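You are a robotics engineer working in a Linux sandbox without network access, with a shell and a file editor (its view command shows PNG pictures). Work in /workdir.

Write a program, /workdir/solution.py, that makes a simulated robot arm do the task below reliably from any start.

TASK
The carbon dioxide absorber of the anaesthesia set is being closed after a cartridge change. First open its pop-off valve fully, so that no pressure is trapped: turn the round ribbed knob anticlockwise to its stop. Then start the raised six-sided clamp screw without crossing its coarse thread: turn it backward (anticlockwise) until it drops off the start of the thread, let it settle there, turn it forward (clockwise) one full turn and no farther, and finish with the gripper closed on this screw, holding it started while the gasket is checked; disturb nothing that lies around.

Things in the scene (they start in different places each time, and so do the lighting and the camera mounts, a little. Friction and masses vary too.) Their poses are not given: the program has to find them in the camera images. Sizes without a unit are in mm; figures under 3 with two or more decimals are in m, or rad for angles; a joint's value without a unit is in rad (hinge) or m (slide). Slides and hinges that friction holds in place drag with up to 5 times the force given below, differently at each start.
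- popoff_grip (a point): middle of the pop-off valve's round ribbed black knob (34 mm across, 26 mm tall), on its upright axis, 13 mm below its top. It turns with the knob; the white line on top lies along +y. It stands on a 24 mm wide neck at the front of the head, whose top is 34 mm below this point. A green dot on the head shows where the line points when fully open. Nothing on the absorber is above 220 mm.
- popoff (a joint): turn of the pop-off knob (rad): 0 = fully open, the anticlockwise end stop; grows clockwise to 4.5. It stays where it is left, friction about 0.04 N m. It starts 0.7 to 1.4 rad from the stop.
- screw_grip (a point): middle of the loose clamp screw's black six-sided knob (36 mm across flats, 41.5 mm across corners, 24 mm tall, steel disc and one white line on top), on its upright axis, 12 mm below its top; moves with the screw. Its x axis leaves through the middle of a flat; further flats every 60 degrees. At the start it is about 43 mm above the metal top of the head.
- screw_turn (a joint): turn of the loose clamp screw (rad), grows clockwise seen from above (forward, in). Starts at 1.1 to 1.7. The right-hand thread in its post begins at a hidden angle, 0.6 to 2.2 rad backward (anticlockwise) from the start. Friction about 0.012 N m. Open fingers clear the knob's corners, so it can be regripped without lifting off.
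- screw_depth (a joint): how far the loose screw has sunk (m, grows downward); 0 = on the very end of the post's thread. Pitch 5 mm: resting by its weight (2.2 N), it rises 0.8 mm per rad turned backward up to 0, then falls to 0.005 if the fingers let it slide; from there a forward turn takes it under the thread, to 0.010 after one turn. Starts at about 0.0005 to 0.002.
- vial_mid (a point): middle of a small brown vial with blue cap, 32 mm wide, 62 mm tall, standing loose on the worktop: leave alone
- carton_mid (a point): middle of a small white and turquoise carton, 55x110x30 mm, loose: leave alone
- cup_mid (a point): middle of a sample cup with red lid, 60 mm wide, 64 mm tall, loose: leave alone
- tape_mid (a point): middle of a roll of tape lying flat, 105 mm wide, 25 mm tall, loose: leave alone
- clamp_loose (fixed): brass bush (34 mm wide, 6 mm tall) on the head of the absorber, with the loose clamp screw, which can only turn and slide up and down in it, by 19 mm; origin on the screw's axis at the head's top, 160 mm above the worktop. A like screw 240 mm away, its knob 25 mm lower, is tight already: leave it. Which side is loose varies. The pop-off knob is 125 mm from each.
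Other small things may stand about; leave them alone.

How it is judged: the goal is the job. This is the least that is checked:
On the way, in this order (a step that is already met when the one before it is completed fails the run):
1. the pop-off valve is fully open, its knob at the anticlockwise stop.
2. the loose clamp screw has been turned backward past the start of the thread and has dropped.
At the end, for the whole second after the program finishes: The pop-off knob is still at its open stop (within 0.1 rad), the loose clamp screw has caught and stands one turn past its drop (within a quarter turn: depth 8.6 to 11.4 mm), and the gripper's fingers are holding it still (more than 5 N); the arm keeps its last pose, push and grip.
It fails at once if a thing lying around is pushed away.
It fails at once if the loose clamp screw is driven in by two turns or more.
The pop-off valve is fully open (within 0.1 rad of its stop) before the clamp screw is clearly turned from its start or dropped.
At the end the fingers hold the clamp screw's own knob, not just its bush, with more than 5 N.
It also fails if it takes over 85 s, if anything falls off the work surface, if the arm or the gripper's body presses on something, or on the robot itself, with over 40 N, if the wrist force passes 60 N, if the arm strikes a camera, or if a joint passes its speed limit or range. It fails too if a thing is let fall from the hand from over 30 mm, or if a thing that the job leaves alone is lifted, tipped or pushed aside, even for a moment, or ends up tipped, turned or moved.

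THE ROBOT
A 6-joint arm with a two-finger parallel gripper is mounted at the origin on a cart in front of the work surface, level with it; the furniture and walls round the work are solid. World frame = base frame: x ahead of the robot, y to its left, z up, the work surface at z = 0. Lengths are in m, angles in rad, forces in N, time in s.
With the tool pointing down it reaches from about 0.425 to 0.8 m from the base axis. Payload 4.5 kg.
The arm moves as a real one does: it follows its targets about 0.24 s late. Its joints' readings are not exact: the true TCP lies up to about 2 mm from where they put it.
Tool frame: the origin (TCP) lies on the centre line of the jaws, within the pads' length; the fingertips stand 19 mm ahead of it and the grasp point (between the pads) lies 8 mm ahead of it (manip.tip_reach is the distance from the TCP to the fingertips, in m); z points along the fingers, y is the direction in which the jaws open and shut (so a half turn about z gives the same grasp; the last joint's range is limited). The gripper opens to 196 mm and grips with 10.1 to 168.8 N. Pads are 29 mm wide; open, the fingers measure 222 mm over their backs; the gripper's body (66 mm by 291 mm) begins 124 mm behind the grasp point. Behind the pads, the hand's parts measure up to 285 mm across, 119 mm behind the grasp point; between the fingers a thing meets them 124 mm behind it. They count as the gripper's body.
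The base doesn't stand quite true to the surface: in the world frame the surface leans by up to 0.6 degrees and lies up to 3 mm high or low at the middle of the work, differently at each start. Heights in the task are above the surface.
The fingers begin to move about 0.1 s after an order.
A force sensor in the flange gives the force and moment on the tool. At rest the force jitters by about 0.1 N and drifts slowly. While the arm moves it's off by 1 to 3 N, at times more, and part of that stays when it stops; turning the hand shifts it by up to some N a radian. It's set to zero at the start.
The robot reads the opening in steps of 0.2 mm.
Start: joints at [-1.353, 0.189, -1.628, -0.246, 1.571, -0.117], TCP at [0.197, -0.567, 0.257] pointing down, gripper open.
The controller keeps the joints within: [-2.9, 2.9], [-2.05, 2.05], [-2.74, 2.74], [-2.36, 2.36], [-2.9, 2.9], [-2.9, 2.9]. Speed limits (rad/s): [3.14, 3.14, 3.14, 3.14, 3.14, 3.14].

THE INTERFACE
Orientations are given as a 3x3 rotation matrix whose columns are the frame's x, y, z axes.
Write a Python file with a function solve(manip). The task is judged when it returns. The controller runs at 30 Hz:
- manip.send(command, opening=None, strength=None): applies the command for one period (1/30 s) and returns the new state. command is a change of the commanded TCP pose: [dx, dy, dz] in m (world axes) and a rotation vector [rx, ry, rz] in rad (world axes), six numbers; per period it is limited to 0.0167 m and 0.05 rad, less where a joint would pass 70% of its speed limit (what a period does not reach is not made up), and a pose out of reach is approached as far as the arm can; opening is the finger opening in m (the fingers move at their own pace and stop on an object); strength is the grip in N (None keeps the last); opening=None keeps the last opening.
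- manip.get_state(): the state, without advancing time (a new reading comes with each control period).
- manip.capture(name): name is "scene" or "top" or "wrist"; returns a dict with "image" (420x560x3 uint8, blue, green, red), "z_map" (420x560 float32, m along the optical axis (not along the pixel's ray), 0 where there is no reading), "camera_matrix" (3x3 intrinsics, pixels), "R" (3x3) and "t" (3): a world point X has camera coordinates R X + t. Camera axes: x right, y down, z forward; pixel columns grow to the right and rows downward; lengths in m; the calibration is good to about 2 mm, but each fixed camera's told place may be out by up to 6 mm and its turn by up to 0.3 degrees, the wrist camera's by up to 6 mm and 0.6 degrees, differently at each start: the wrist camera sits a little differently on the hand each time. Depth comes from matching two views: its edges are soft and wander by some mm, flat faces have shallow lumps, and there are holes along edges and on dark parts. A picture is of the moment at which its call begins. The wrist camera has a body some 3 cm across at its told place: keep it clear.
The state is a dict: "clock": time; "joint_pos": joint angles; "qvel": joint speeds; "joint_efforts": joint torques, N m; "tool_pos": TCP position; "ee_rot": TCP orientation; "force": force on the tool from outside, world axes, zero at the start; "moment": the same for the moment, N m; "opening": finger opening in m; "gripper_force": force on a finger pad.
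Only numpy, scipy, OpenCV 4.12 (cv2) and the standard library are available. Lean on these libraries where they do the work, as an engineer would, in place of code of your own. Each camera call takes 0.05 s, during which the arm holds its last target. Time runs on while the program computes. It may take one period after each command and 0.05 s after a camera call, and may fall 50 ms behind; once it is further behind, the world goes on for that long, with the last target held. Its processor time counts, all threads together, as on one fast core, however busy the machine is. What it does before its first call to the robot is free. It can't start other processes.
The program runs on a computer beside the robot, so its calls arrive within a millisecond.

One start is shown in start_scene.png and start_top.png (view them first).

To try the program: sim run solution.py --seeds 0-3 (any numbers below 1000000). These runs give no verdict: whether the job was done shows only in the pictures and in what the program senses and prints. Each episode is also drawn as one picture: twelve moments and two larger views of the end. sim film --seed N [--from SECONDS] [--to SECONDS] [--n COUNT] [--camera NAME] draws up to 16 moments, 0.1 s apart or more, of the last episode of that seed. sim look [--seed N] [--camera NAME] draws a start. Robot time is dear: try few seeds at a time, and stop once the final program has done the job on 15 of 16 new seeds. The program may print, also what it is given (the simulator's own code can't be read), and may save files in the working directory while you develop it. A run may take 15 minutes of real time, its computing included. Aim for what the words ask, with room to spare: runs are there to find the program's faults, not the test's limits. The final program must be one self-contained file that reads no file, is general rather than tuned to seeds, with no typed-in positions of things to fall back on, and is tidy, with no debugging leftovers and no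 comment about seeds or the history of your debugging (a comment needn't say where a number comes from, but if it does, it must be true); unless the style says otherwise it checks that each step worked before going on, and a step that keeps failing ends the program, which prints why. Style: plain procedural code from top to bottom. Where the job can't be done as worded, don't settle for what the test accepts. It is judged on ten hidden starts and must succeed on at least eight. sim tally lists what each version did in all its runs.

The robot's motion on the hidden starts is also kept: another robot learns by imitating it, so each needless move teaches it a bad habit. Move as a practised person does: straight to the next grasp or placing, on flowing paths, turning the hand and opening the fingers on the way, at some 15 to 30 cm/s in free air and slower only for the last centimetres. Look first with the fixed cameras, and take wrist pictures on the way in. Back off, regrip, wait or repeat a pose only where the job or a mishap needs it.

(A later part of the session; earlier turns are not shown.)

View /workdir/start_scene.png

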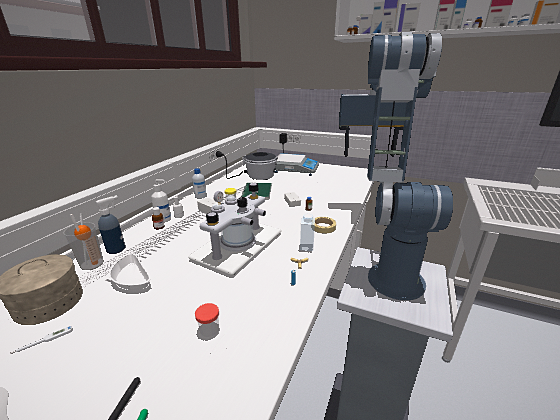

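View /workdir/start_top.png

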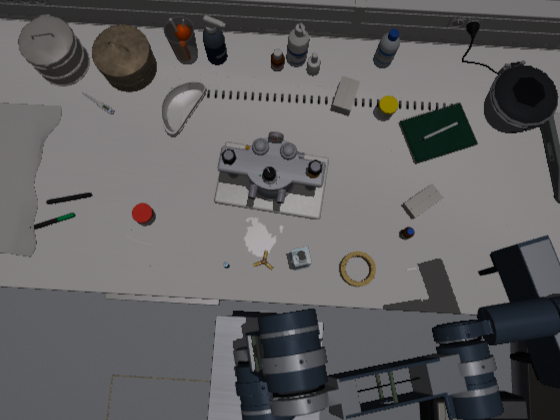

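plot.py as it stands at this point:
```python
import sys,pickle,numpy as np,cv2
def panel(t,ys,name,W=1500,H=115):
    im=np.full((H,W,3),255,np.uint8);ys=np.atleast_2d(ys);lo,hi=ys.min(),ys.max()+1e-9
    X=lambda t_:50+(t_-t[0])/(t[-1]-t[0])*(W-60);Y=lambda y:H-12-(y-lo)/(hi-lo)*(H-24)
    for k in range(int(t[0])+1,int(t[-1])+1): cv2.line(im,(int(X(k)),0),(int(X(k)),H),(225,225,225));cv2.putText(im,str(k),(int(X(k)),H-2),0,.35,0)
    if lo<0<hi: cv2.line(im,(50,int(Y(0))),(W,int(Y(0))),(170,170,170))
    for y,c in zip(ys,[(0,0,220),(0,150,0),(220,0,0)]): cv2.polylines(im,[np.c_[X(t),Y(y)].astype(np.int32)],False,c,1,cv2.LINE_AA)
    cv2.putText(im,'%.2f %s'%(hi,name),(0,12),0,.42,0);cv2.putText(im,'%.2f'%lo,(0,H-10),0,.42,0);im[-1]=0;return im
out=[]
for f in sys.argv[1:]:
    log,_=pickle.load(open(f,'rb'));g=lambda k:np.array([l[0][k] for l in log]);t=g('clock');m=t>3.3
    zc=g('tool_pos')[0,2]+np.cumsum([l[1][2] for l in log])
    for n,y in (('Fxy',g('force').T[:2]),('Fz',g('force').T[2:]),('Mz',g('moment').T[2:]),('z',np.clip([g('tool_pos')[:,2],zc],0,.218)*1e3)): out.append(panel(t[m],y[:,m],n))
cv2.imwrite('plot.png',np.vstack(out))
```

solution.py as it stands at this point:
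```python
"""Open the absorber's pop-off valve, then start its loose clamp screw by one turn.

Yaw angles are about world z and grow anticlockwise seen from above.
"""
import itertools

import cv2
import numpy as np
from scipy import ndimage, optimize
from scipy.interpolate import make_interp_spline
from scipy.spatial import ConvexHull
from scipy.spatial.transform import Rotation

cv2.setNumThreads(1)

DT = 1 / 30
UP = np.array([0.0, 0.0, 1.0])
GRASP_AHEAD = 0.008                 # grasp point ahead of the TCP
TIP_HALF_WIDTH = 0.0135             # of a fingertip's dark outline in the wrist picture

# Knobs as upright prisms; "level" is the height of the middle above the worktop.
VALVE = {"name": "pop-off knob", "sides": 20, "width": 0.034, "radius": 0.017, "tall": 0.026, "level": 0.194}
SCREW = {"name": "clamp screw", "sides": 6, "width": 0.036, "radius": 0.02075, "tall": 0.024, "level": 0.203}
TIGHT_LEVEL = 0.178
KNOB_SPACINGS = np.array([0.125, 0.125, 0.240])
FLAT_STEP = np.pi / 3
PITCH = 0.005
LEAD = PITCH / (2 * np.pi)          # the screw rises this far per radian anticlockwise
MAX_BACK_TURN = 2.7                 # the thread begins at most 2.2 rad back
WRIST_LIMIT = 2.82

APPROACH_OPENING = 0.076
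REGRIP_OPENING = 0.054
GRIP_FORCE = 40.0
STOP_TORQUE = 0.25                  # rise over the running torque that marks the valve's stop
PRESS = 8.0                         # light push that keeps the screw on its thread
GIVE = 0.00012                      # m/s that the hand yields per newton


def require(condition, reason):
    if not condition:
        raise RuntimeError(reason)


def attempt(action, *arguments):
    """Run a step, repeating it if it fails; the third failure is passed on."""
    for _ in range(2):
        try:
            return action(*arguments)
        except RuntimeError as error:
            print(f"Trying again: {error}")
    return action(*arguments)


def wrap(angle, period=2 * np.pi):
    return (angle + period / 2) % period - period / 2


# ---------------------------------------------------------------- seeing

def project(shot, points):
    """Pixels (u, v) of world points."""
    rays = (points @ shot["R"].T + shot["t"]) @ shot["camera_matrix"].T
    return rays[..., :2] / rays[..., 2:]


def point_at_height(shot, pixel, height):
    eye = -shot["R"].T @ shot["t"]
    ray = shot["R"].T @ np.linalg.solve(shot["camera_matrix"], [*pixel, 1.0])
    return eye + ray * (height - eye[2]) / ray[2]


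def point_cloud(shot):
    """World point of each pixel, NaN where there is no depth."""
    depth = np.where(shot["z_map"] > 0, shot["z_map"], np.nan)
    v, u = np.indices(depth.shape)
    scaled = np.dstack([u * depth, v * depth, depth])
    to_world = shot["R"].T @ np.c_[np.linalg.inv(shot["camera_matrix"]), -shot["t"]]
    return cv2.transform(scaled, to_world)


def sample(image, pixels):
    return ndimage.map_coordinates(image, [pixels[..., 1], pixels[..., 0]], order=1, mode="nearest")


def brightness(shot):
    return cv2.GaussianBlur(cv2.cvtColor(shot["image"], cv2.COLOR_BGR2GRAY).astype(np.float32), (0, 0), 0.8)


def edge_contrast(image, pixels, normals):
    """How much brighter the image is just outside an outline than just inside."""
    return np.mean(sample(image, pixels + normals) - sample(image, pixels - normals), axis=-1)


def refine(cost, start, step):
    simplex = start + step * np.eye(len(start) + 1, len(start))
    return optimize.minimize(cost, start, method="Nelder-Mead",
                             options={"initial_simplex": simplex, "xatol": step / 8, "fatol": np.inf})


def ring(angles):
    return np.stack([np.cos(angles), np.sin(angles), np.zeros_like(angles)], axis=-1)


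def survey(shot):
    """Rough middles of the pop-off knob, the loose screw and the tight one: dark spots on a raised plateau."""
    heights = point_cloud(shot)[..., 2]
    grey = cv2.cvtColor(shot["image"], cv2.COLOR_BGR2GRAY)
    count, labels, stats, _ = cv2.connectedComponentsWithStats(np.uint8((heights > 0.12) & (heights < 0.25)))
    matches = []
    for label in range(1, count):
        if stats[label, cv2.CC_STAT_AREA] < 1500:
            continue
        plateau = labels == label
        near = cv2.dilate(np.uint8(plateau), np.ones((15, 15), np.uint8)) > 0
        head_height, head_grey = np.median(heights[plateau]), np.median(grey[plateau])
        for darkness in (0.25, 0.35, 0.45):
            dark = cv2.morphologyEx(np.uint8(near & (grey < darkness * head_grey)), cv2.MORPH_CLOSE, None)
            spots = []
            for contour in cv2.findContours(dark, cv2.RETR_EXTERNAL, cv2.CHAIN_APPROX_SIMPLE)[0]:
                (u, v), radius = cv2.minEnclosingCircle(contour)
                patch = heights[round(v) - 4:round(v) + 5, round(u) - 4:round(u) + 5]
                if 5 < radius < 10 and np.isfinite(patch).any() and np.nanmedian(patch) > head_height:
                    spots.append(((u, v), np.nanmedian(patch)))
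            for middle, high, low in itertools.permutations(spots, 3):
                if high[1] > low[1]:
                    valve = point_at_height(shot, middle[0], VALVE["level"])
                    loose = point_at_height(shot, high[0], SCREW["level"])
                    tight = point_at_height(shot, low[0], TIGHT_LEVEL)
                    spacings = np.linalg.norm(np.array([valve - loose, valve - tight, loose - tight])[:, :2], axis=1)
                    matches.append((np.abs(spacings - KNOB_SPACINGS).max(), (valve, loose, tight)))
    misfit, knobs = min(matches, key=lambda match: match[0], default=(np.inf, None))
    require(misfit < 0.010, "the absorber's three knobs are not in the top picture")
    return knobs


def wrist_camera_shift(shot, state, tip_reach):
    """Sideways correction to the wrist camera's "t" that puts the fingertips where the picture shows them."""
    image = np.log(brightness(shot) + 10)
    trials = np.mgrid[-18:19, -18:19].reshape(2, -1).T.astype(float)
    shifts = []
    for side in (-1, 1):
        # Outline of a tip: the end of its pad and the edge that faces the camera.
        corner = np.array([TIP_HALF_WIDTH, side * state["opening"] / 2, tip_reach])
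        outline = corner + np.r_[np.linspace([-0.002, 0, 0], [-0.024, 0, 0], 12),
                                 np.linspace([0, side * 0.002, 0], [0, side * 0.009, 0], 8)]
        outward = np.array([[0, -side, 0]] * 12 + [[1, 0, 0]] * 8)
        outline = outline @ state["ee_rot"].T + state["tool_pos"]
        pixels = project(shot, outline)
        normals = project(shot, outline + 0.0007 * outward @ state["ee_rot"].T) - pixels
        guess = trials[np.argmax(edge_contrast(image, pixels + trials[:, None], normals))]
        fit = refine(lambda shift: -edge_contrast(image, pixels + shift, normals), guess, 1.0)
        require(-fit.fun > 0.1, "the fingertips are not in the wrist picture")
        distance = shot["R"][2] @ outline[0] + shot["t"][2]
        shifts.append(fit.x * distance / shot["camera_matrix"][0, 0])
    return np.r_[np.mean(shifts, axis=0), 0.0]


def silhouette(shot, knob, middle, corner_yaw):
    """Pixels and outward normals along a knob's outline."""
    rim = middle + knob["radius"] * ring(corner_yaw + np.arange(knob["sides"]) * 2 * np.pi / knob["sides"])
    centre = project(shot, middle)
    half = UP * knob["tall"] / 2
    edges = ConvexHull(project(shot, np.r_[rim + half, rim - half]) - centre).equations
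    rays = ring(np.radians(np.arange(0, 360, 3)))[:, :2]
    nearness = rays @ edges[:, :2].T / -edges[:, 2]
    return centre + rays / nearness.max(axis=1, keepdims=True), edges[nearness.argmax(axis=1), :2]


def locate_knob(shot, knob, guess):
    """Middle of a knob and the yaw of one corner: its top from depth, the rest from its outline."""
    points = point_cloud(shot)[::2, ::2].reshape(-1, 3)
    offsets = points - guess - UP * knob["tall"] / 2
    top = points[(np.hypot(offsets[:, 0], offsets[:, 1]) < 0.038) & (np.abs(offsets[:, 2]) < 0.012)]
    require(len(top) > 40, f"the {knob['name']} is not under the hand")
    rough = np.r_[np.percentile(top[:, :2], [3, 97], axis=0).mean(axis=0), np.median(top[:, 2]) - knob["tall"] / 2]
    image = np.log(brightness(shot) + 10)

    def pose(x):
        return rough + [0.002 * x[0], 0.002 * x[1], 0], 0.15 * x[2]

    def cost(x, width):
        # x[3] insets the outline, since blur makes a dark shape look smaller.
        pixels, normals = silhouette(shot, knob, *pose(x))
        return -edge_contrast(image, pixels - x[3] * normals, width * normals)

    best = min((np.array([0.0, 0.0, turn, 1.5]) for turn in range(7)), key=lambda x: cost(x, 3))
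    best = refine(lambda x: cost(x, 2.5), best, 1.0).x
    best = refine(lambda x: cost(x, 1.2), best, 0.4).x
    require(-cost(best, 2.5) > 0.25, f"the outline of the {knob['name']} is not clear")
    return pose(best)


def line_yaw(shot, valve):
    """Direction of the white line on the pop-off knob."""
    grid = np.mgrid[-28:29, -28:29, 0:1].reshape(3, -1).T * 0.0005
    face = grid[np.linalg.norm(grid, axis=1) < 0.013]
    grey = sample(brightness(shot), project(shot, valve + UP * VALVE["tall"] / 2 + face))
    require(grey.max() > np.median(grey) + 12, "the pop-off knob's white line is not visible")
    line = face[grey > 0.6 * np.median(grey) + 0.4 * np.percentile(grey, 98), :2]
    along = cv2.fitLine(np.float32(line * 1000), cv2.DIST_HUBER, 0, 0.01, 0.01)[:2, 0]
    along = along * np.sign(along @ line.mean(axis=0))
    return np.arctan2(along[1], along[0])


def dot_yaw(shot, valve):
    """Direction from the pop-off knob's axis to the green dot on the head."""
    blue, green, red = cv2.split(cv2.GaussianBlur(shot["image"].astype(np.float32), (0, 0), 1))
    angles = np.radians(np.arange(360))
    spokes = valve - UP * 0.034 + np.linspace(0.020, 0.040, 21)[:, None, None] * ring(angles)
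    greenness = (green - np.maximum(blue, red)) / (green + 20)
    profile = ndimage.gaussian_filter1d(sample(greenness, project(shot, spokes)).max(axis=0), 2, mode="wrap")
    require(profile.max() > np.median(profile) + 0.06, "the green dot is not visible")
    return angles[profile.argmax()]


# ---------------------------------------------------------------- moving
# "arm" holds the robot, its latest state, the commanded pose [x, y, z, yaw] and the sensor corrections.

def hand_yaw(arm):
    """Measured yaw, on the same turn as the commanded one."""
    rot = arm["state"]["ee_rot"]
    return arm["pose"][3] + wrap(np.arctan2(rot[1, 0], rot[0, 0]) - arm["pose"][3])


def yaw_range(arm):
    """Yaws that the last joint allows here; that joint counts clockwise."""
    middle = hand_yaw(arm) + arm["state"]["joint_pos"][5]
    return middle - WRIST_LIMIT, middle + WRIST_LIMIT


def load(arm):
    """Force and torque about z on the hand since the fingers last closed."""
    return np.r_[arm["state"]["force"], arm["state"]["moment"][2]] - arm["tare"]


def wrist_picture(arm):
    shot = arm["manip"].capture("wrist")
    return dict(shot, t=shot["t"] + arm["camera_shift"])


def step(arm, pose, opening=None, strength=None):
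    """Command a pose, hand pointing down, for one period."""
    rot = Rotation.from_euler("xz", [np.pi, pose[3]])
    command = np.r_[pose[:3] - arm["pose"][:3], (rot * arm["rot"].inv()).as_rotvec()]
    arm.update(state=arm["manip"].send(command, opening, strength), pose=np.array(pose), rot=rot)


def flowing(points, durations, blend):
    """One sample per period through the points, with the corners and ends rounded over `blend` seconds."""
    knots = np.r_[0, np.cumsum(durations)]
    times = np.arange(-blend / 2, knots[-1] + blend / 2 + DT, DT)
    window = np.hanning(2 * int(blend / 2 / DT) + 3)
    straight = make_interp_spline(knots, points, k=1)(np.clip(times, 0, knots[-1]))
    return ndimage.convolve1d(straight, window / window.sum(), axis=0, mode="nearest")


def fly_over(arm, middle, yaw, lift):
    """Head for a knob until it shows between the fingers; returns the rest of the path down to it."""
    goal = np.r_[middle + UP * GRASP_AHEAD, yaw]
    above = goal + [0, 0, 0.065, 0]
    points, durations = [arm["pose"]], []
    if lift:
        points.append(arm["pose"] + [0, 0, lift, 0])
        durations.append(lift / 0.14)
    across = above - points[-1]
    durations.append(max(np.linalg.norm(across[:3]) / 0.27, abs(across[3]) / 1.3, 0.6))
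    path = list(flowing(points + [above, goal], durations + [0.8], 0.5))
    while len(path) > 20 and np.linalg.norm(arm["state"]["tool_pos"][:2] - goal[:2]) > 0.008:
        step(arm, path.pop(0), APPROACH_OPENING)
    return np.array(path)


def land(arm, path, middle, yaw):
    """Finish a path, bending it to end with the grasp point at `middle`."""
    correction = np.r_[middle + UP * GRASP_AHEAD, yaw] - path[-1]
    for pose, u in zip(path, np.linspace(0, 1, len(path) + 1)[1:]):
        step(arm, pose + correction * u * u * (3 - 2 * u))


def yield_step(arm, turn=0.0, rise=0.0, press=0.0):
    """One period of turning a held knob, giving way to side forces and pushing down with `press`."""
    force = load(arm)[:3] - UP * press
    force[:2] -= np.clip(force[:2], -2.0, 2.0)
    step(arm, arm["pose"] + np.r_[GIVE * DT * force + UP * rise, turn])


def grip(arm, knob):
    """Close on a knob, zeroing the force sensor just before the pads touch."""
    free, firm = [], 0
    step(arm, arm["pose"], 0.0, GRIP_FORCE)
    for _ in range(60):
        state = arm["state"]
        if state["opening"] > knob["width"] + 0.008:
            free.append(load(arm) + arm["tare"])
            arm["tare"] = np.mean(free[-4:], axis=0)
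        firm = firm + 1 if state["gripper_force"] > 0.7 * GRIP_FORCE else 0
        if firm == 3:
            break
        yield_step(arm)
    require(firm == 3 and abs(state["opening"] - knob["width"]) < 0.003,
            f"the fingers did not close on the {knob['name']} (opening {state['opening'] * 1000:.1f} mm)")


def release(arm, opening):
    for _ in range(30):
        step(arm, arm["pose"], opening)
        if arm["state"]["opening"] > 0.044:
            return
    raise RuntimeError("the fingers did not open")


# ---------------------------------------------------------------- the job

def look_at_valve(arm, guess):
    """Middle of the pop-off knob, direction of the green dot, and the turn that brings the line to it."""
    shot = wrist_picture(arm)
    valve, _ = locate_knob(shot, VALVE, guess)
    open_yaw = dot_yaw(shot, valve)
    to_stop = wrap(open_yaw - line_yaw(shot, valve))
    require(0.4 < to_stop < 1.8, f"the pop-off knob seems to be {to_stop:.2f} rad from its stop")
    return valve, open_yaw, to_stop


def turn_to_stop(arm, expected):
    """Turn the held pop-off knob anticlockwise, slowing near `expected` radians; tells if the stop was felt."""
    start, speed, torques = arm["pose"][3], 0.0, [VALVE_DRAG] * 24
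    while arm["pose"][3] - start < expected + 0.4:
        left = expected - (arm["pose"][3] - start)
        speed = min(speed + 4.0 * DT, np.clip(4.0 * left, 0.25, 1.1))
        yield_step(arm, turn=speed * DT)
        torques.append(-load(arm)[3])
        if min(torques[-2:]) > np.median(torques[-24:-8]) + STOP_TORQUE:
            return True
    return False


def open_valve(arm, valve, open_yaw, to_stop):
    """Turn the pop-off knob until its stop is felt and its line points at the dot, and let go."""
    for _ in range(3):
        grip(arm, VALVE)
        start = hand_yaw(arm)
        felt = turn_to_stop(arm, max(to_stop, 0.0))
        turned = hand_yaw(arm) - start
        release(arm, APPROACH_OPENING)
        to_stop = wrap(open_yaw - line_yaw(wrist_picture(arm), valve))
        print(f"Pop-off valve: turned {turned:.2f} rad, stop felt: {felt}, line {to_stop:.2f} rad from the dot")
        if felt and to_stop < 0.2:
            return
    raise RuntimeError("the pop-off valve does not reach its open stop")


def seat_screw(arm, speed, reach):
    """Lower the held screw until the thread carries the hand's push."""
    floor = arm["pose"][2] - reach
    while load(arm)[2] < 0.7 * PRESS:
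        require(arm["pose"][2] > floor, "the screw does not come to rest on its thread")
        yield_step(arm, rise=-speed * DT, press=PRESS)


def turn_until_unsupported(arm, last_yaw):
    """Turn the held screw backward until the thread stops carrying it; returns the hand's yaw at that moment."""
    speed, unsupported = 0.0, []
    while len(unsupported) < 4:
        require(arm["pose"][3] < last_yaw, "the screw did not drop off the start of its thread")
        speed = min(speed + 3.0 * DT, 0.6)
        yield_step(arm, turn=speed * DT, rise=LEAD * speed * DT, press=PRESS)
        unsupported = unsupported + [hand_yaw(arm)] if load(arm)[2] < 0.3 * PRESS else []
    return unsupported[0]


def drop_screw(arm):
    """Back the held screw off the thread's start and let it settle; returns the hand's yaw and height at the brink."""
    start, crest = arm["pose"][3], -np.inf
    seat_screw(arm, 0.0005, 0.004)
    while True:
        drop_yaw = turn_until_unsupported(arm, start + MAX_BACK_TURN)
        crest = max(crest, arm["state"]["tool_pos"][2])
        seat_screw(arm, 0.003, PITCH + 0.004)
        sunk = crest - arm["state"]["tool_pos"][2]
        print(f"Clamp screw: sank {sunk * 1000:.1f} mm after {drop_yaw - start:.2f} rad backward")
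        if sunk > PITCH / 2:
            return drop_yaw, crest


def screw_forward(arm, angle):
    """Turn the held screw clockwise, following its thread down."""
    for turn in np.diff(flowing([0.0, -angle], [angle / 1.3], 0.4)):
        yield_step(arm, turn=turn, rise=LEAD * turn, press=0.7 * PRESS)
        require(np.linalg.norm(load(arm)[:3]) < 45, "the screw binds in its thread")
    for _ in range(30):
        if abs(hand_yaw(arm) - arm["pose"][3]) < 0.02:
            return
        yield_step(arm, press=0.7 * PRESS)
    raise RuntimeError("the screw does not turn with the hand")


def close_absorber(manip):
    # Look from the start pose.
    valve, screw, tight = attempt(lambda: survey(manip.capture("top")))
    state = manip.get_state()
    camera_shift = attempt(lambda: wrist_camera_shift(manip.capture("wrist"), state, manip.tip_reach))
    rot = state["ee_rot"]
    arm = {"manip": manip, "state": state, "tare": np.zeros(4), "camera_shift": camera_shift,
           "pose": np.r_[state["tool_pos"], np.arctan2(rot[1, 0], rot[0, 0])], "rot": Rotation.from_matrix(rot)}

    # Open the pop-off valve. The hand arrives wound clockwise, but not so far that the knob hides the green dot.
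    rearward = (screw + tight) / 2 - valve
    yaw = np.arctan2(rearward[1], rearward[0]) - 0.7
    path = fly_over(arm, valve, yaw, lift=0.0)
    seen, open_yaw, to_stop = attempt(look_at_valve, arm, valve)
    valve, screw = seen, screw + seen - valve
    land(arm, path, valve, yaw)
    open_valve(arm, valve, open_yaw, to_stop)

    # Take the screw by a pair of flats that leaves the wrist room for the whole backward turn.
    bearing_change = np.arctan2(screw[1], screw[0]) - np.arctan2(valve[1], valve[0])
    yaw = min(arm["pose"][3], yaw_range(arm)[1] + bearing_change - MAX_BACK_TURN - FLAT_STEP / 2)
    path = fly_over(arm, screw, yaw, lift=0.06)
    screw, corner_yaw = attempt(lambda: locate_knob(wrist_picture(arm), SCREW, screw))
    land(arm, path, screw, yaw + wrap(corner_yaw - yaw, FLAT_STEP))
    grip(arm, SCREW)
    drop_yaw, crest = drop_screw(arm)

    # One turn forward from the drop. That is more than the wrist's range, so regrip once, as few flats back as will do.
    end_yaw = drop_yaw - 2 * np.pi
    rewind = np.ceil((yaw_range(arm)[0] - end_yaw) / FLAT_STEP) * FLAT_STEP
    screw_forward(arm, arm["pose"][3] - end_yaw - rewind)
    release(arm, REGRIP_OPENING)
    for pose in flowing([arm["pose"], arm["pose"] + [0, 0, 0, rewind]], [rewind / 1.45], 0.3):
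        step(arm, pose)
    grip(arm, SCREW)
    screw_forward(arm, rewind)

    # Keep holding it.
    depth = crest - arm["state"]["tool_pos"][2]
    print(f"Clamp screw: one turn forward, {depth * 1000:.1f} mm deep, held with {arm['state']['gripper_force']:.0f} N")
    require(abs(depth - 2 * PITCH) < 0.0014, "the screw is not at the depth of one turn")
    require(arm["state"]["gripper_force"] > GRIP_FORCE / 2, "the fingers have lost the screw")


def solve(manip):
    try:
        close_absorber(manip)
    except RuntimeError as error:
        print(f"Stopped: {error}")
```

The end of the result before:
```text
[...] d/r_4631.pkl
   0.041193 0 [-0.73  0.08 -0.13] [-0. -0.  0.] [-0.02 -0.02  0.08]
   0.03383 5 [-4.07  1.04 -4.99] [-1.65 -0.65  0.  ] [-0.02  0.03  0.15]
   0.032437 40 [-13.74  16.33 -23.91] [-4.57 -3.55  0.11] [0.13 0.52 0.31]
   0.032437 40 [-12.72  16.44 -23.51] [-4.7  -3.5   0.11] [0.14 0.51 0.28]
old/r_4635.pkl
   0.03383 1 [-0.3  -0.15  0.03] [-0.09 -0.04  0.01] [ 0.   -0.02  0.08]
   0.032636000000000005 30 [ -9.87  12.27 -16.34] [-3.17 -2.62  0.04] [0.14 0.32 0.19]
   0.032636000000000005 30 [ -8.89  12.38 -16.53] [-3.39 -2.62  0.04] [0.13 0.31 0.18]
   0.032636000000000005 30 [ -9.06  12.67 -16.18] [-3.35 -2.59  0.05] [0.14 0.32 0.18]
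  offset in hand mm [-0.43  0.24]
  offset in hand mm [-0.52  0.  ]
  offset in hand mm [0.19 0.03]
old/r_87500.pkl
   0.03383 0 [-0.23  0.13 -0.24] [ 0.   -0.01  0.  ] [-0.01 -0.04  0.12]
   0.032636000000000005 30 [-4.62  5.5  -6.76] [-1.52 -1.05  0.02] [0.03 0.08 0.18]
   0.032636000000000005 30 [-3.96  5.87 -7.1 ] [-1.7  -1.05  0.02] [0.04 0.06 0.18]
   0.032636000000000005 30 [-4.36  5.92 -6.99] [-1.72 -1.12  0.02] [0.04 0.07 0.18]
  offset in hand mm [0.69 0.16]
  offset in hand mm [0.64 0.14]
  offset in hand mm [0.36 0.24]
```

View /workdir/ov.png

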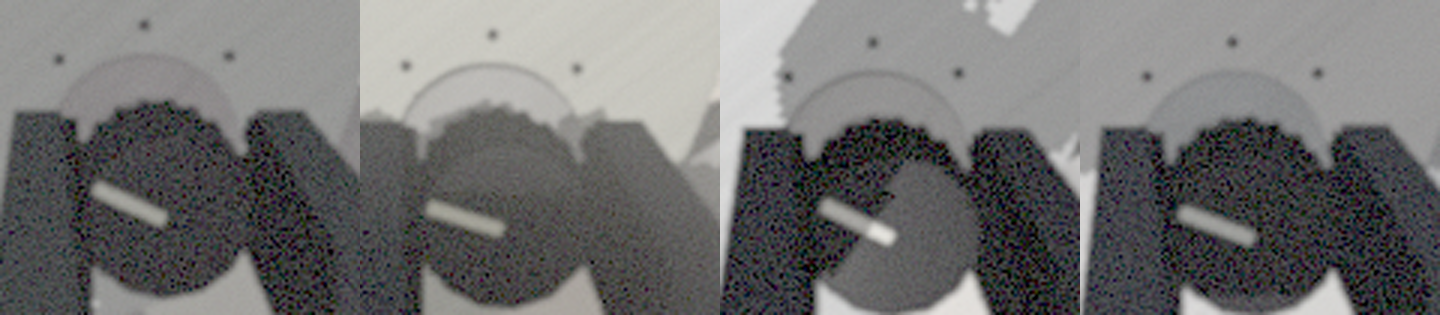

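```bash
cd /workdir; python3 - <<'E'
s=open('solution.py').read()
s=s.replace("GRIP_FORCE = 40.0\n","TOUCH_FORCE = 12.0\nGRIP_FORCE = 30.0\nVALVE_DRAG = 0.2                    # the most that the valve's friction can be, N m\n")
a=s.index("def grip(");b=s.index("def release")
s=s[:a]+'''def grip(arm, knob):
    """Close lightly on a knob and firm up as the hand centres; the force sensor is zeroed just before the touch."""
    strength, free = TOUCH_FORCE, []
    for _ in range(120):
        state = arm["state"]
        if state["opening"] > knob["width"] + 0.008:
            free.append(load(arm) + arm["tare"])
            arm["tare"] = np.mean(free[-4:], axis=0)
        elif state["gripper_force"] > 0.7 * GRIP_FORCE and strength == GRIP_FORCE:
            if abs(state["opening"] - knob["width"]) < 0.003:
                return
        elif state["gripper_force"] > TOUCH_FORCE / 2 and np.linalg.norm(load(arm)[:3]) < 12:
            strength = min(strength + 4.0, GRIP_FORCE)
        yield_step(arm, opening=0.0, strength=strength)
    raise RuntimeError(f"no proper grip on the {knob['name']} (opening {state['opening'] * 1000:.1f} mm)")


'''+s[b:]
s=s.replace("rise=0.0, press=0.0):","rise=0.0, press=0.0, opening=None, strength=None):").replace("UP * rise, turn])","UP * rise, turn], opening, strength)")
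open('solution.py','w').write(s)
E
python3 -m pyflakes solution.py 2>&1 | head -3; rm d/r_*; cat solution.py harness.txt > dev.py; sim run dev.py --seeds 0 | tee out.txt; grep -q Traceback out.txt || sim run dev.py --seeds 1-3; python3 plot.py $(ls -tr d/r_*); ls -tr d/r_*
```

View /workdir/plot.png

```text
seed 0: ran (25.2 s)
  peaks (forces smoothed over 0.04 s; joint_speed as a share of its limit): {'wrist_N': 24.59, 'joint_speed': 0.46}
  printed:
    Pop-off valve: turned 1.09 rad, stop felt: True, line 0.04 rad from the dot
    Clamp screw: sank 3.7 mm after 1.63 rad backward
    Clamp screw: one turn forward, 10.0 mm deep, held with 30 N
    d/r_4631.pkl
seed 0 drawn, picture: /workdir/pics/film_13_0.png
1 run
seed 1: ran (24.9 s)
  peaks (forces smoothed over 0.04 s; joint_speed as a share of its limit): {'wrist_N': 17.48, 'joint_speed': 0.46}
  printed:
    Pop-off valve: turned 1.00 rad, stop felt: True, line 0.04 rad from the dot
    Clamp screw: sank 3.2 mm after 0.93 rad backward
    Clamp screw: one turn forward, 9.1 mm deep, held with 30 N
    d/r_43200.pkl
seed 2: ran (26.0 s)
  peaks (forces smoothed over 0.04 s; joint_speed as a share of its limit): {'wrist_N': 29.02, 'joint_speed': 0.46}
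  printed:
    Pop-off valve: turned 1.19 rad, stop felt: True, line 0.02 rad from the dot
    Clamp screw: sank 3.7 mm after 1.85 rad backward
    Clamp screw: one turn forward, 10.3 mm deep, held with 30 N
    d/r_44226.pkl
seed 3: ran (25.4 s)
  peaks (forces smoothed over 0.04 s; joint_speed as a share of its limit): {'wrist_N': 21.98, 'joint_speed': 0.46}
  printed:
    Pop-off valve: turned 1.17 rad, stop felt: True, line 0.03 rad from the dot
    Clamp screw: sank 3.5 mm after 1.37 rad backward
    Clamp screw: one turn forward, 9.8 mm deep, held with 30 N
    d/r_21755.pkl
seed 1 drawn, picture: /workdir/pics/film_16_1.png
seed 2 drawn, picture: /workdir/pics/film_16_2.png
seed 3 drawn, picture: /workdir/pics/film_16_3.png
3 run
d/r_4631.pkl
d/r_43200.pkl
d/r_21755.pkl
d/r_44226.pkl
```

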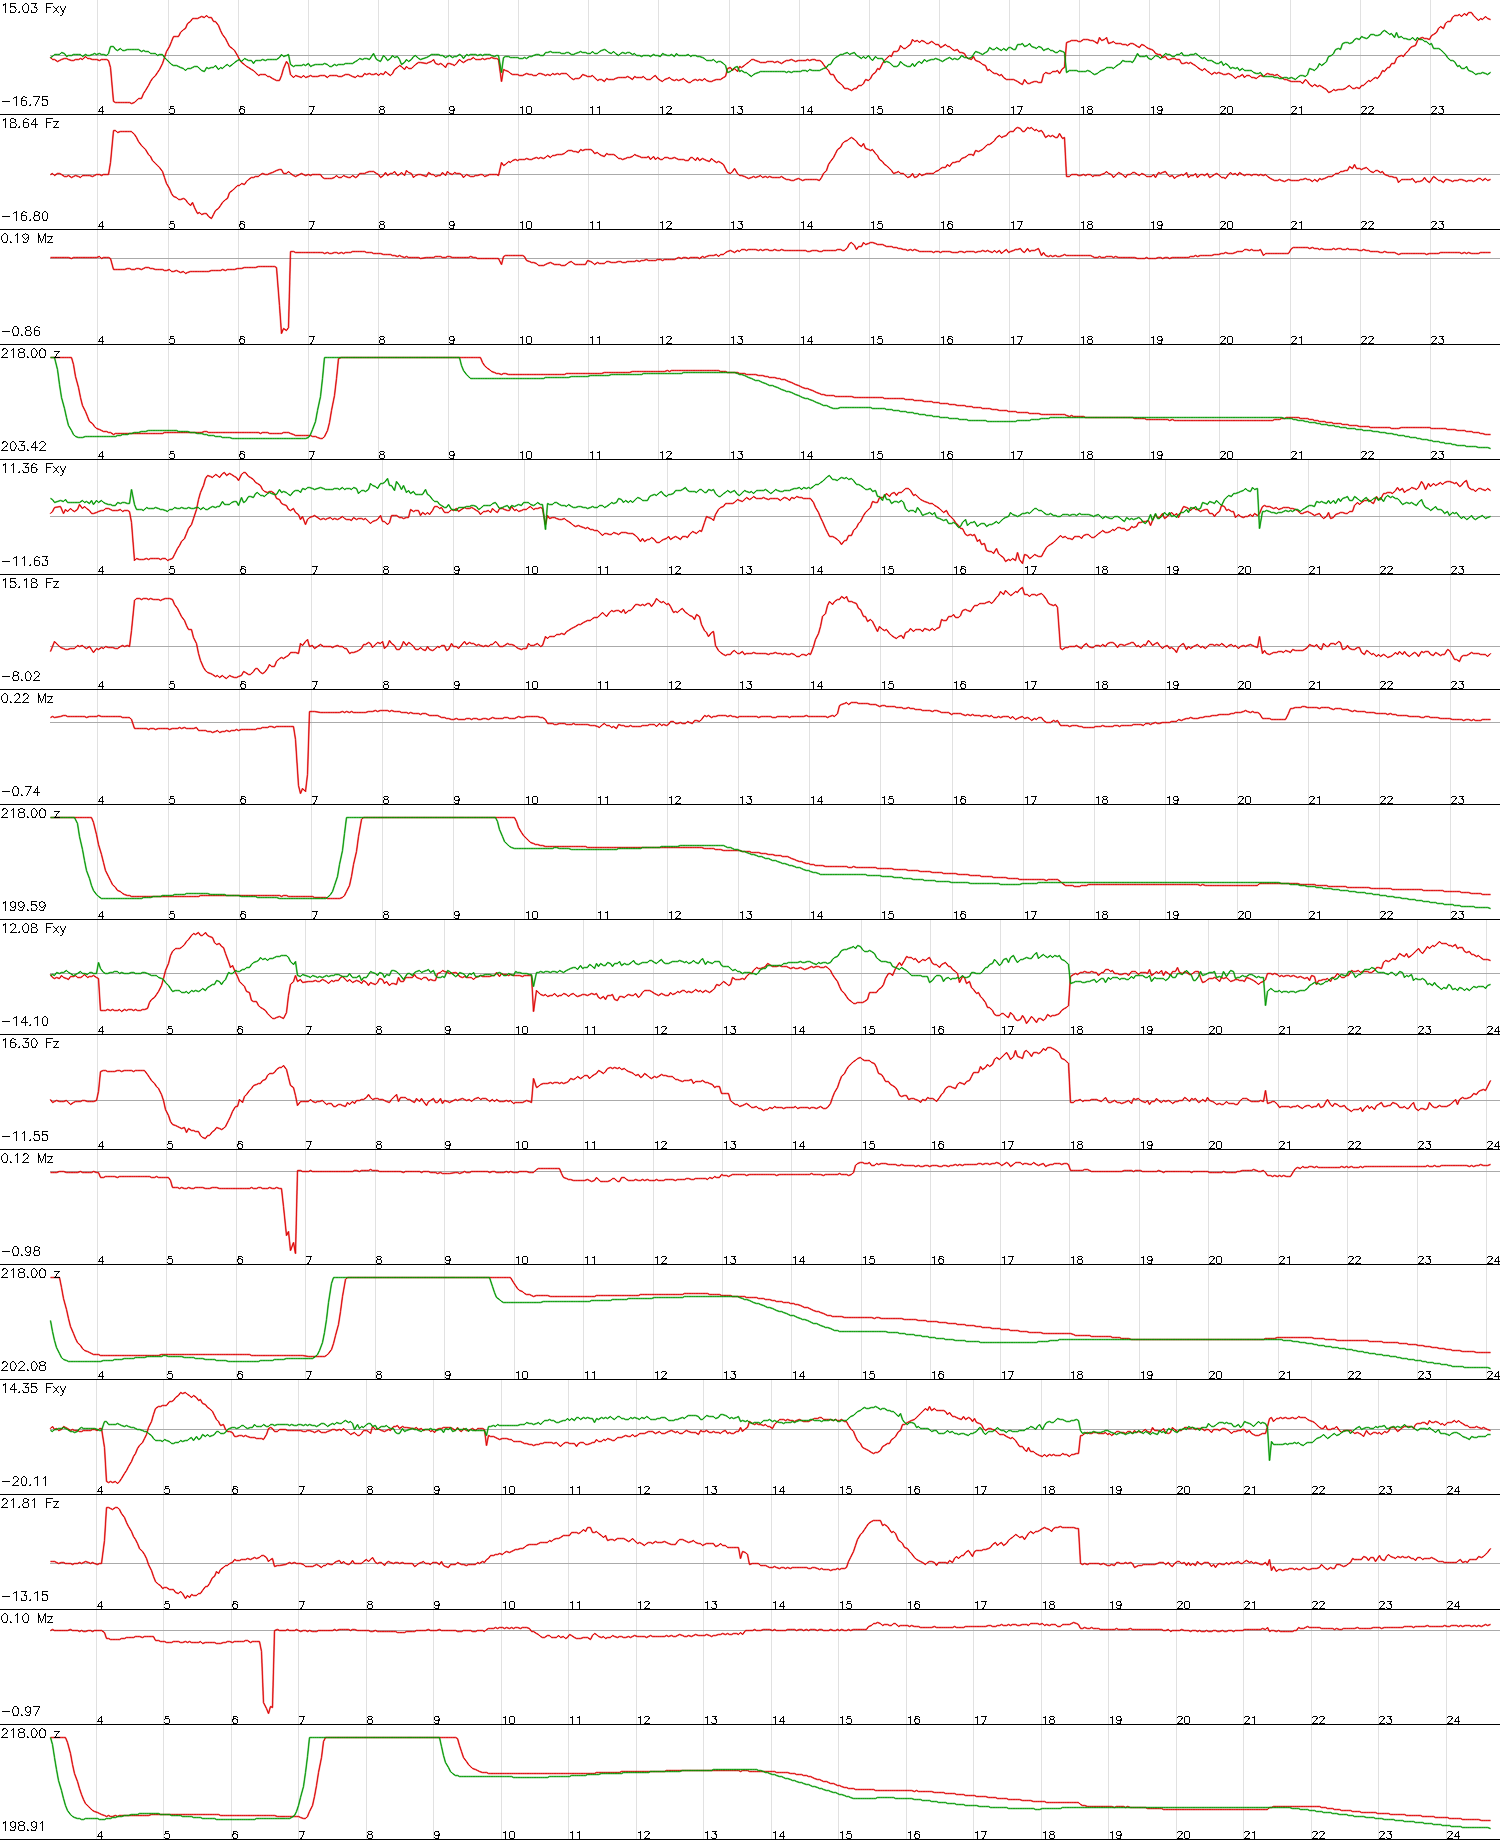

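```bash
cd /workdir; cat > t4.py <<'E'
from solution import *
import pickle,glob,os
np.set_printoptions(precision=2,suppress=True,linewidth=200)
def above_head(c,xy):
    P=point_cloud(c).reshape(-1,3);r=np.linalg.norm(P[:,:2]-xy,axis=1)
    H=P[(r>.025)&(r<.08)&(abs(P[:,2]-.16)<.012)];z=np.median(H[:,2]);H=H[abs(H[:,2]-z)<.002]
    return 1e3*(np.median(P[(r<.011)&(P[:,2]>.19)&(P[:,2]<.23),2])-np.median(H[:,2]))
for f in sorted(glob.glob('d/r_*'),key=os.path.getmtime):
    log,pics=pickle.load(open(f,'rb'));w=[p for p in pics if p[0]=='wrist']
    sh=np.array([wrist_camera_shift(w[j][2],w[j][1],.019)[:2] for j in (0,1,3)])*1e3
    xy=log[-1][0]['tool_pos'][:2]
    i=next(i for i,l in enumerate(log) if l[0]['gripper_force']>1);s=log[i-1][0]
    cmd=w[0][1]['tool_pos']+np.sum([l[1][:3] for l in log[:i]],0)
    q=np.array([l[0]['joint_pos'][5] for l in log])
    print(f,sh[0],sh[1]-sh[0],sh[2]-sh[0],'cmd-act',1e3*s['ee_rot'].T@(cmd-s['tool_pos']),'jolt',s['ee_rot'].T@(log[i+2][0]['force']-log[i-2][0]['force']),'top above head %.1f -> %.1f'%(above_head(w[3][2],xy),above_head(w[-1][2],xy)),'q6 %.2f %.2f'%(q.min(),q.max()))
E
python3 t4.py
```

View /workdir/pics/film_16_1.png

```text
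d/r_4631.pkl [1.55 3.46] [ 0.14 -0.25] [ 0.13 -0.28] cmd-act [-0.24 -0.03  0.75] jolt [ -9.26  11.9  -17.22] top above head 55.3 -> 47.7 q6 -1.17 2.17
d/r_43200.pkl [-3.68  2.07] [-0.04 -0.09] [-0.   -0.11] cmd-act [0.08 0.01 0.66] jolt [-11.03   5.51 -12.01] top above head 56.3 -> 47.2 q6 -0.92 2.42
d/r_21755.pkl [0.52 0.03] [0.04 0.2 ] [0.09 0.05] cmd-act [-0.4  -0.4   1.18] jolt [-8.07  5.81 -9.39] top above head 55.8 -> 47.4 q6 -1.06 2.28
d/r_44226.pkl [1.91 3.54] [-0.21  0.22] [-0.13  0.26] cmd-act [-0.28  0.09  0.95] jolt [-13.03  15.73 -21.5 ] top above head 55.3 -> 47.0 q6 -1.37 1.97
```

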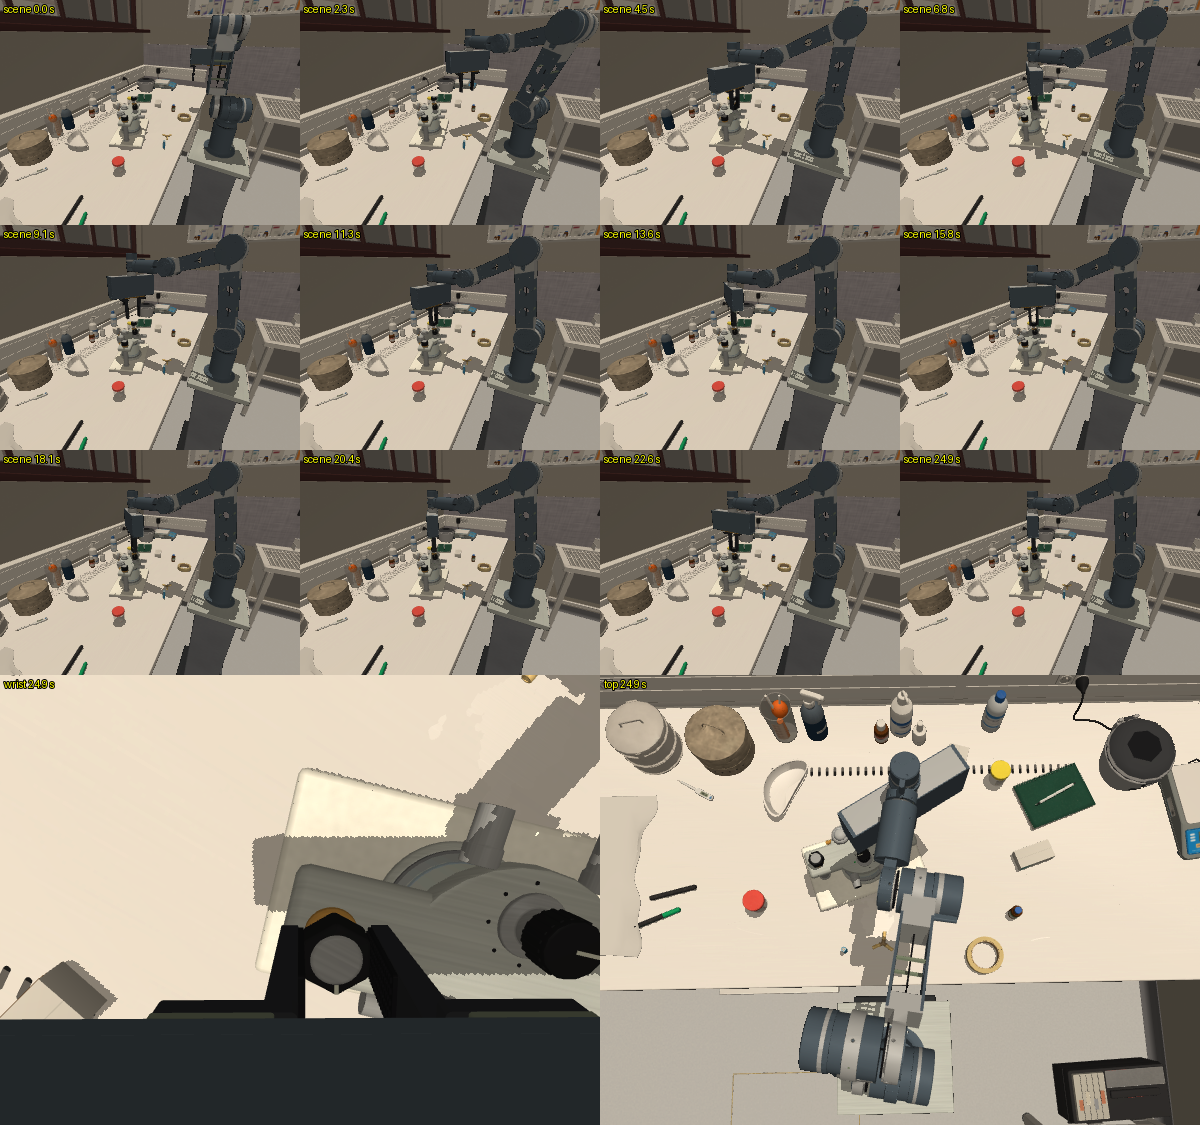

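```bash
cd /workdir; cat > t5.py <<'E'
from solution import *
import pickle,glob,os
np.set_printoptions(precision=2,suppress=True,linewidth=200)
for f in glob.glob('d/r_*')+glob.glob('old/r_*'):
    log,pics=pickle.load(open(f,'rb'))
    lab,n=ndimage.label([l[0]['gripper_force']>5 for l in log]);o=[]
    for k in range(1,n+1):
        J=np.flatnonzero(lab==k);S=[log[j][0] for j in J];i=J[0]
        A=np.vstack([np.c_[np.eye(2),-s['ee_rot'][:2,:2]] for s in S]);b=np.concatenate([s['tool_pos'][:2] for s in S])
        o+=[1e3*(S[0]['ee_rot'].T@(log[i+3][0]['tool_pos']-log[i-2][0]['tool_pos']))[1],1e3*np.linalg.lstsq(A,b,rcond=None)[0][2]]
    print(f,'dy at grip',np.array(o[::2]),'x offset',np.array(o[1::2]))
E
python3 t5.py
```

```text
d/r_21755.pkl dy at grip [0.58 0.39 0.83] x offset [-1.58 -1.22  0.98]
d/r_44226.pkl dy at grip [0.73 0.15 1.13] x offset [-0.69 -0.76  0.6 ]
d/r_4631.pkl dy at grip [0.57 0.35 0.07] x offset [-1.3  -1.3   1.85]
d/r_43200.pkl dy at grip [0.76 0.46 1.06] x offset [-0.5  -0.85  1.44]
old/r_87500.pkl dy at grip [0.06 0.08 0.65] x offset [0.69 0.64 0.36]
old/r_4635.pkl dy at grip [0.32 0.21 0.32] x offset [-0.43 -0.52  0.19]
```

```bash
cd /workdir; python3 - <<'E'
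s=open('solution.py').read()
s=s.replace("TOUCH_FORCE = 12.0\n","")
s=s.replace("in the wrist picture\n\n# Knobs","in the wrist picture\nTIP_SETBACK = 0.003                 # that outline lies this far behind the very tip\n\n# Knobs")
s=s.replace('side * state["opening"] / 2, tip_reach])','side * state["opening"] / 2, tip_reach - TIP_SETBACK])')
a=s.index("def grip(");b=s.index("def release")
s=s[:a]+'''def grip(arm, knob):
    """Close on a knob, zeroing the force sensor just before the pads touch."""
    free, firm = [], 0
    for _ in range(60):
        step(arm, arm["pose"], 0.0, GRIP_FORCE)
        gap = arm["state"]["opening"] - knob["width"]
        if gap > 0.008:
            free.append(load(arm) + arm["tare"])
            arm["tare"] = np.mean(free[-4:], axis=0)
        firm = firm + 1 if arm["state"]["gripper_force"] > 0.7 * GRIP_FORCE and abs(gap) < 0.003 else 0
        if firm == 2:
            return
    raise RuntimeError(f"no proper grip on the {knob['name']} (opening {gap * 1000:+.1f} mm off its width)")


'''+s[b:]
s=s.replace("press=0.0, opening=None, strength=None):","press=0.0):").replace("UP * rise, turn], opening, strength)","UP * rise, turn])")
s=s.replace("GIVE = 0.00012 ","GIVE = 0.0001  ")
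a=s.index("    grey = sample(brightness(shot), project(shot, valve + UP");b=s.index("    along = cv2.fitLine")
s=s[:a]+'''    # The top-hat keeps narrow bright marks and drops the edges of shadows.
    marks = cv2.morphologyEx(np.log(brightness(shot) + 20), cv2.MORPH_TOPHAT, np.ones((9, 9), np.uint8))
    marks = sample(marks, project(shot, valve + UP * VALVE["tall"] / 2 + face))
    peak = np.percentile(marks, 98)
    require(peak > 0.15, "the pop-off knob's white line is not visible")
    line = face[marks > 0.6 * peak, :2]
'''+s[b:]
s=s.replace("    screw_forward(arm, rewind)\n","    screw_forward(arm, rewind)\n    seat_screw(arm, 0.001, 0.004)\n")
open('solution.py','w').write(s)
E
cat > t6.py <<'E'
from solution import *
import pickle,glob
for f in glob.glob('d/r_*')+glob.glob('old/r_*'):
    log,pics=pickle.load(open(f,'rb'));w=[p for p in pics if p[0]=='wrist'];v,l,t=survey(pics[0][2])
    sh=wrist_camera_shift(w[0][2],w[0][1],.019);c=[dict(p[2],t=p[2]['t']+sh) for p in w]
    m,_=locate_knob(c[1],VALVE,v);d=dot_yaw(c[1],m);print(f,np.round([d-line_yaw(c[1],m),d-line_yaw(c[2],m)],3),np.round((m-v)*1e3,1))
for f in glob.glob('d/q_*'):
    top,P,L,log,pics=pickle.load(open(f,'rb'))
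    print([round(float(line_yaw(c,locate_knob(c,VALVE,P)[0])),2) for s,c in pics[4:7]])
E
python3 t6.py && { mv d/r_* old; cat solution.py harness.txt > dev.py; sim run dev.py --seeds 10 | tee out.txt; grep -q Traceback out.txt || sim run dev.py --seeds 11-15;  python3 t4.py; python3 t5.py | grep '^d/'; }
```

```text
d/r_21755.pkl [1.164 0.002] [1.5 5.4 1.4]
d/r_44226.pkl [1.192 0.024] [-5.   1.8 -1. ]
d/r_4631.pkl [1.103 0.029] [-0.6  3.5  3.4]
d/r_43200.pkl [1.042 0.045] [ 4.6 -4.2 -0.4]
old/r_87500.pkl [1.415 0.043] [ 5.3  2.2 -1.6]
old/r_4635.pkl [1.084 0.032] [ 2.   2.4 -0.5]
[-0.06, -0.06, -0.07]
[0.36, 0.36, 0.38]
seed 10: ran (24.17 s)
  peaks (forces smoothed over 0.04 s; joint_speed as a share of its limit): {'wrist_N': 17.04, 'joint_speed': 0.46}
  printed:
    Pop-off valve: turned 1.24 rad, stop felt: True, line 0.05 rad from the dot
    Clamp screw: sank 3.4 mm after 0.89 rad backward
    Clamp screw: one turn forward, 10.5 mm deep, held with 30 N
    d/r_39722.pkl
seed 10 drawn, picture: /workdir/pics/film_17_10.png
1 run
seed 11: ran (24.6 s)
  peaks (forces smoothed over 0.04 s; joint_speed as a share of its limit): {'wrist_N': 24.75, 'joint_speed': 0.46}
  printed:
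    Pop-off valve: turned 1.08 rad, stop felt: True, line 0.04 rad from the dot
    Clamp screw: sank 4.3 mm after 1.61 rad backward
    Clamp screw: one turn forward, 11.1 mm deep, held with 30 N
    d/r_2342.pkl
seed 12: ran (25.07 s)
  peaks (forces smoothed over 0.04 s; joint_speed as a share of its limit): {'wrist_N': 31.01, 'joint_speed': 0.46}
  printed:
    Pop-off valve: turned 1.37 rad, stop felt: True, line 0.04 rad from the dot
    Clamp screw: sank 3.9 mm after 1.17 rad backward
    Clamp screw: one turn forward, 9.3 mm deep, held with 30 N
    d/r_75594.pkl
seed 13: ran (24.53 s)
  peaks (forces smoothed over 0.04 s; joint_speed as a share of its limit): {'wrist_N': 26.64, 'joint_speed': 0.46}
  printed:
    Pop-off valve: turned 0.80 rad, stop felt: True, line 0.04 rad from the dot
    Clamp screw: sank 3.5 mm after 1.65 rad backward
    Clamp screw: one turn forward, 10.5 mm deep, held with 30 N
    d/r_94042.pkl
seed 14: ran (24.27 s)
  peaks (forces smoothed over 0.04 s; joint_speed as a share of its limit): {'wrist_N': 16.22, 'joint_speed': 0.49}
  printed:
    Pop-off valve: turned 1.17 rad, stop felt: True, line 0.05 rad from the dot
    Clamp screw: sank 3.9 mm after 1.35 rad backward
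    Clamp screw: one turn forward, 11.2 mm deep, held with 30 N
    d/r_72908.pkl
seed 15: ran (23.73 s)
  peaks (forces smoothed over 0.04 s; joint_speed as a share of its limit): {'wrist_N': 42.21, 'joint_speed': 0.46}
  printed:
    Pop-off valve: turned 0.85 rad, stop felt: True, line 0.04 rad from the dot
    Clamp screw: sank 3.4 mm after 1.33 rad backward
    Clamp screw: one turn forward, 10.3 mm deep, held with 30 N
    d/r_61114.pkl
seed 11 drawn, picture: /workdir/pics/film_22_11.png
seed 12 drawn, picture: /workdir/pics/film_22_12.png
seed 13 drawn, picture: /workdir/pics/film_22_13.png
seed 14 drawn, picture: /workdir/pics/film_22_14.png
seed 15 drawn, picture: /workdir/pics/film_22_15.png
5 run
d/r_39722.pkl [-4.19  1.12] [ 0.04 -0.3 ] [ 0.09 -0.24] cmd-act [-0.35 -0.03  0.95] jolt [-6.05  4.24 -7.01] top above head 56.2 -> 46.9 q6 -0.58 2.76
d/r_75594.pkl [-0.35 -1.59] [ 0.1  -0.37] [ 0.16 -0.17] cmd-act [-0.29 -0.06  1.1 ] jolt [-11.24  16.88 -23.12] top above head 56.0 -> 47.5 q6 -0.62 2.72
d/r_72908.pkl [1.12 0.91] [ 0.18 -0.06] [ 0.29 -0.08] cmd-act [-0.07  0.04  0.8 ] jolt [-7.01  1.86 -7.66] top above head 56.4 -> 46.9 q6 -1.64 2.75
d/r_94042.pkl [ 4.39 -1.13] [-0.22 -0.1 ] [-0.13 -0.08] cmd-act [-0.18  0.12  0.85] jolt [-12.03  12.82 -19.81] top above head 56.5 -> 47.3 q6 -1.88 2.51
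d/r_2342.pkl [2.98 2.9 ] [-0.28 -0.21] [-0.33 -0.22] cmd-act [-0.43 -0.25  1.05] jolt [-2.49  3.53 -5.75] top above head 55.4 -> 47.2 q6 -1.36 1.98
d/r_61114.pkl [-5.09 -0.2 ] [-0.04 -0.07] [-0.09 -0.07] cmd-act [0.08 0.06 0.5 ] jolt [-13.61  27.96 -28.73] top above head 56.7 -> 47.9 q6 -1.20 2.14
d/r_2342.pkl dy at grip [-0.2   0.11  0.77] x offset [1.07 0.72 0.29]
d/r_61114.pkl dy at grip [1.32 0.88 0.49] x offset [-0.19 -0.61  0.19]
d/r_75594.pkl dy at grip [0.43 0.2  0.57] x offset [-1.36 -1.07  0.97]
d/r_39722.pkl dy at grip [0.16 0.04 0.45] x offset [0.55 0.18 0.79]
d/r_94042.pkl dy at grip [0.45 0.24 0.17] x offset [-0.28 -0.47  1.33]
d/r_72908.pkl dy at grip [ 0.51  0.73 -0.13] x offset [0.24 0.21 1.03]
```

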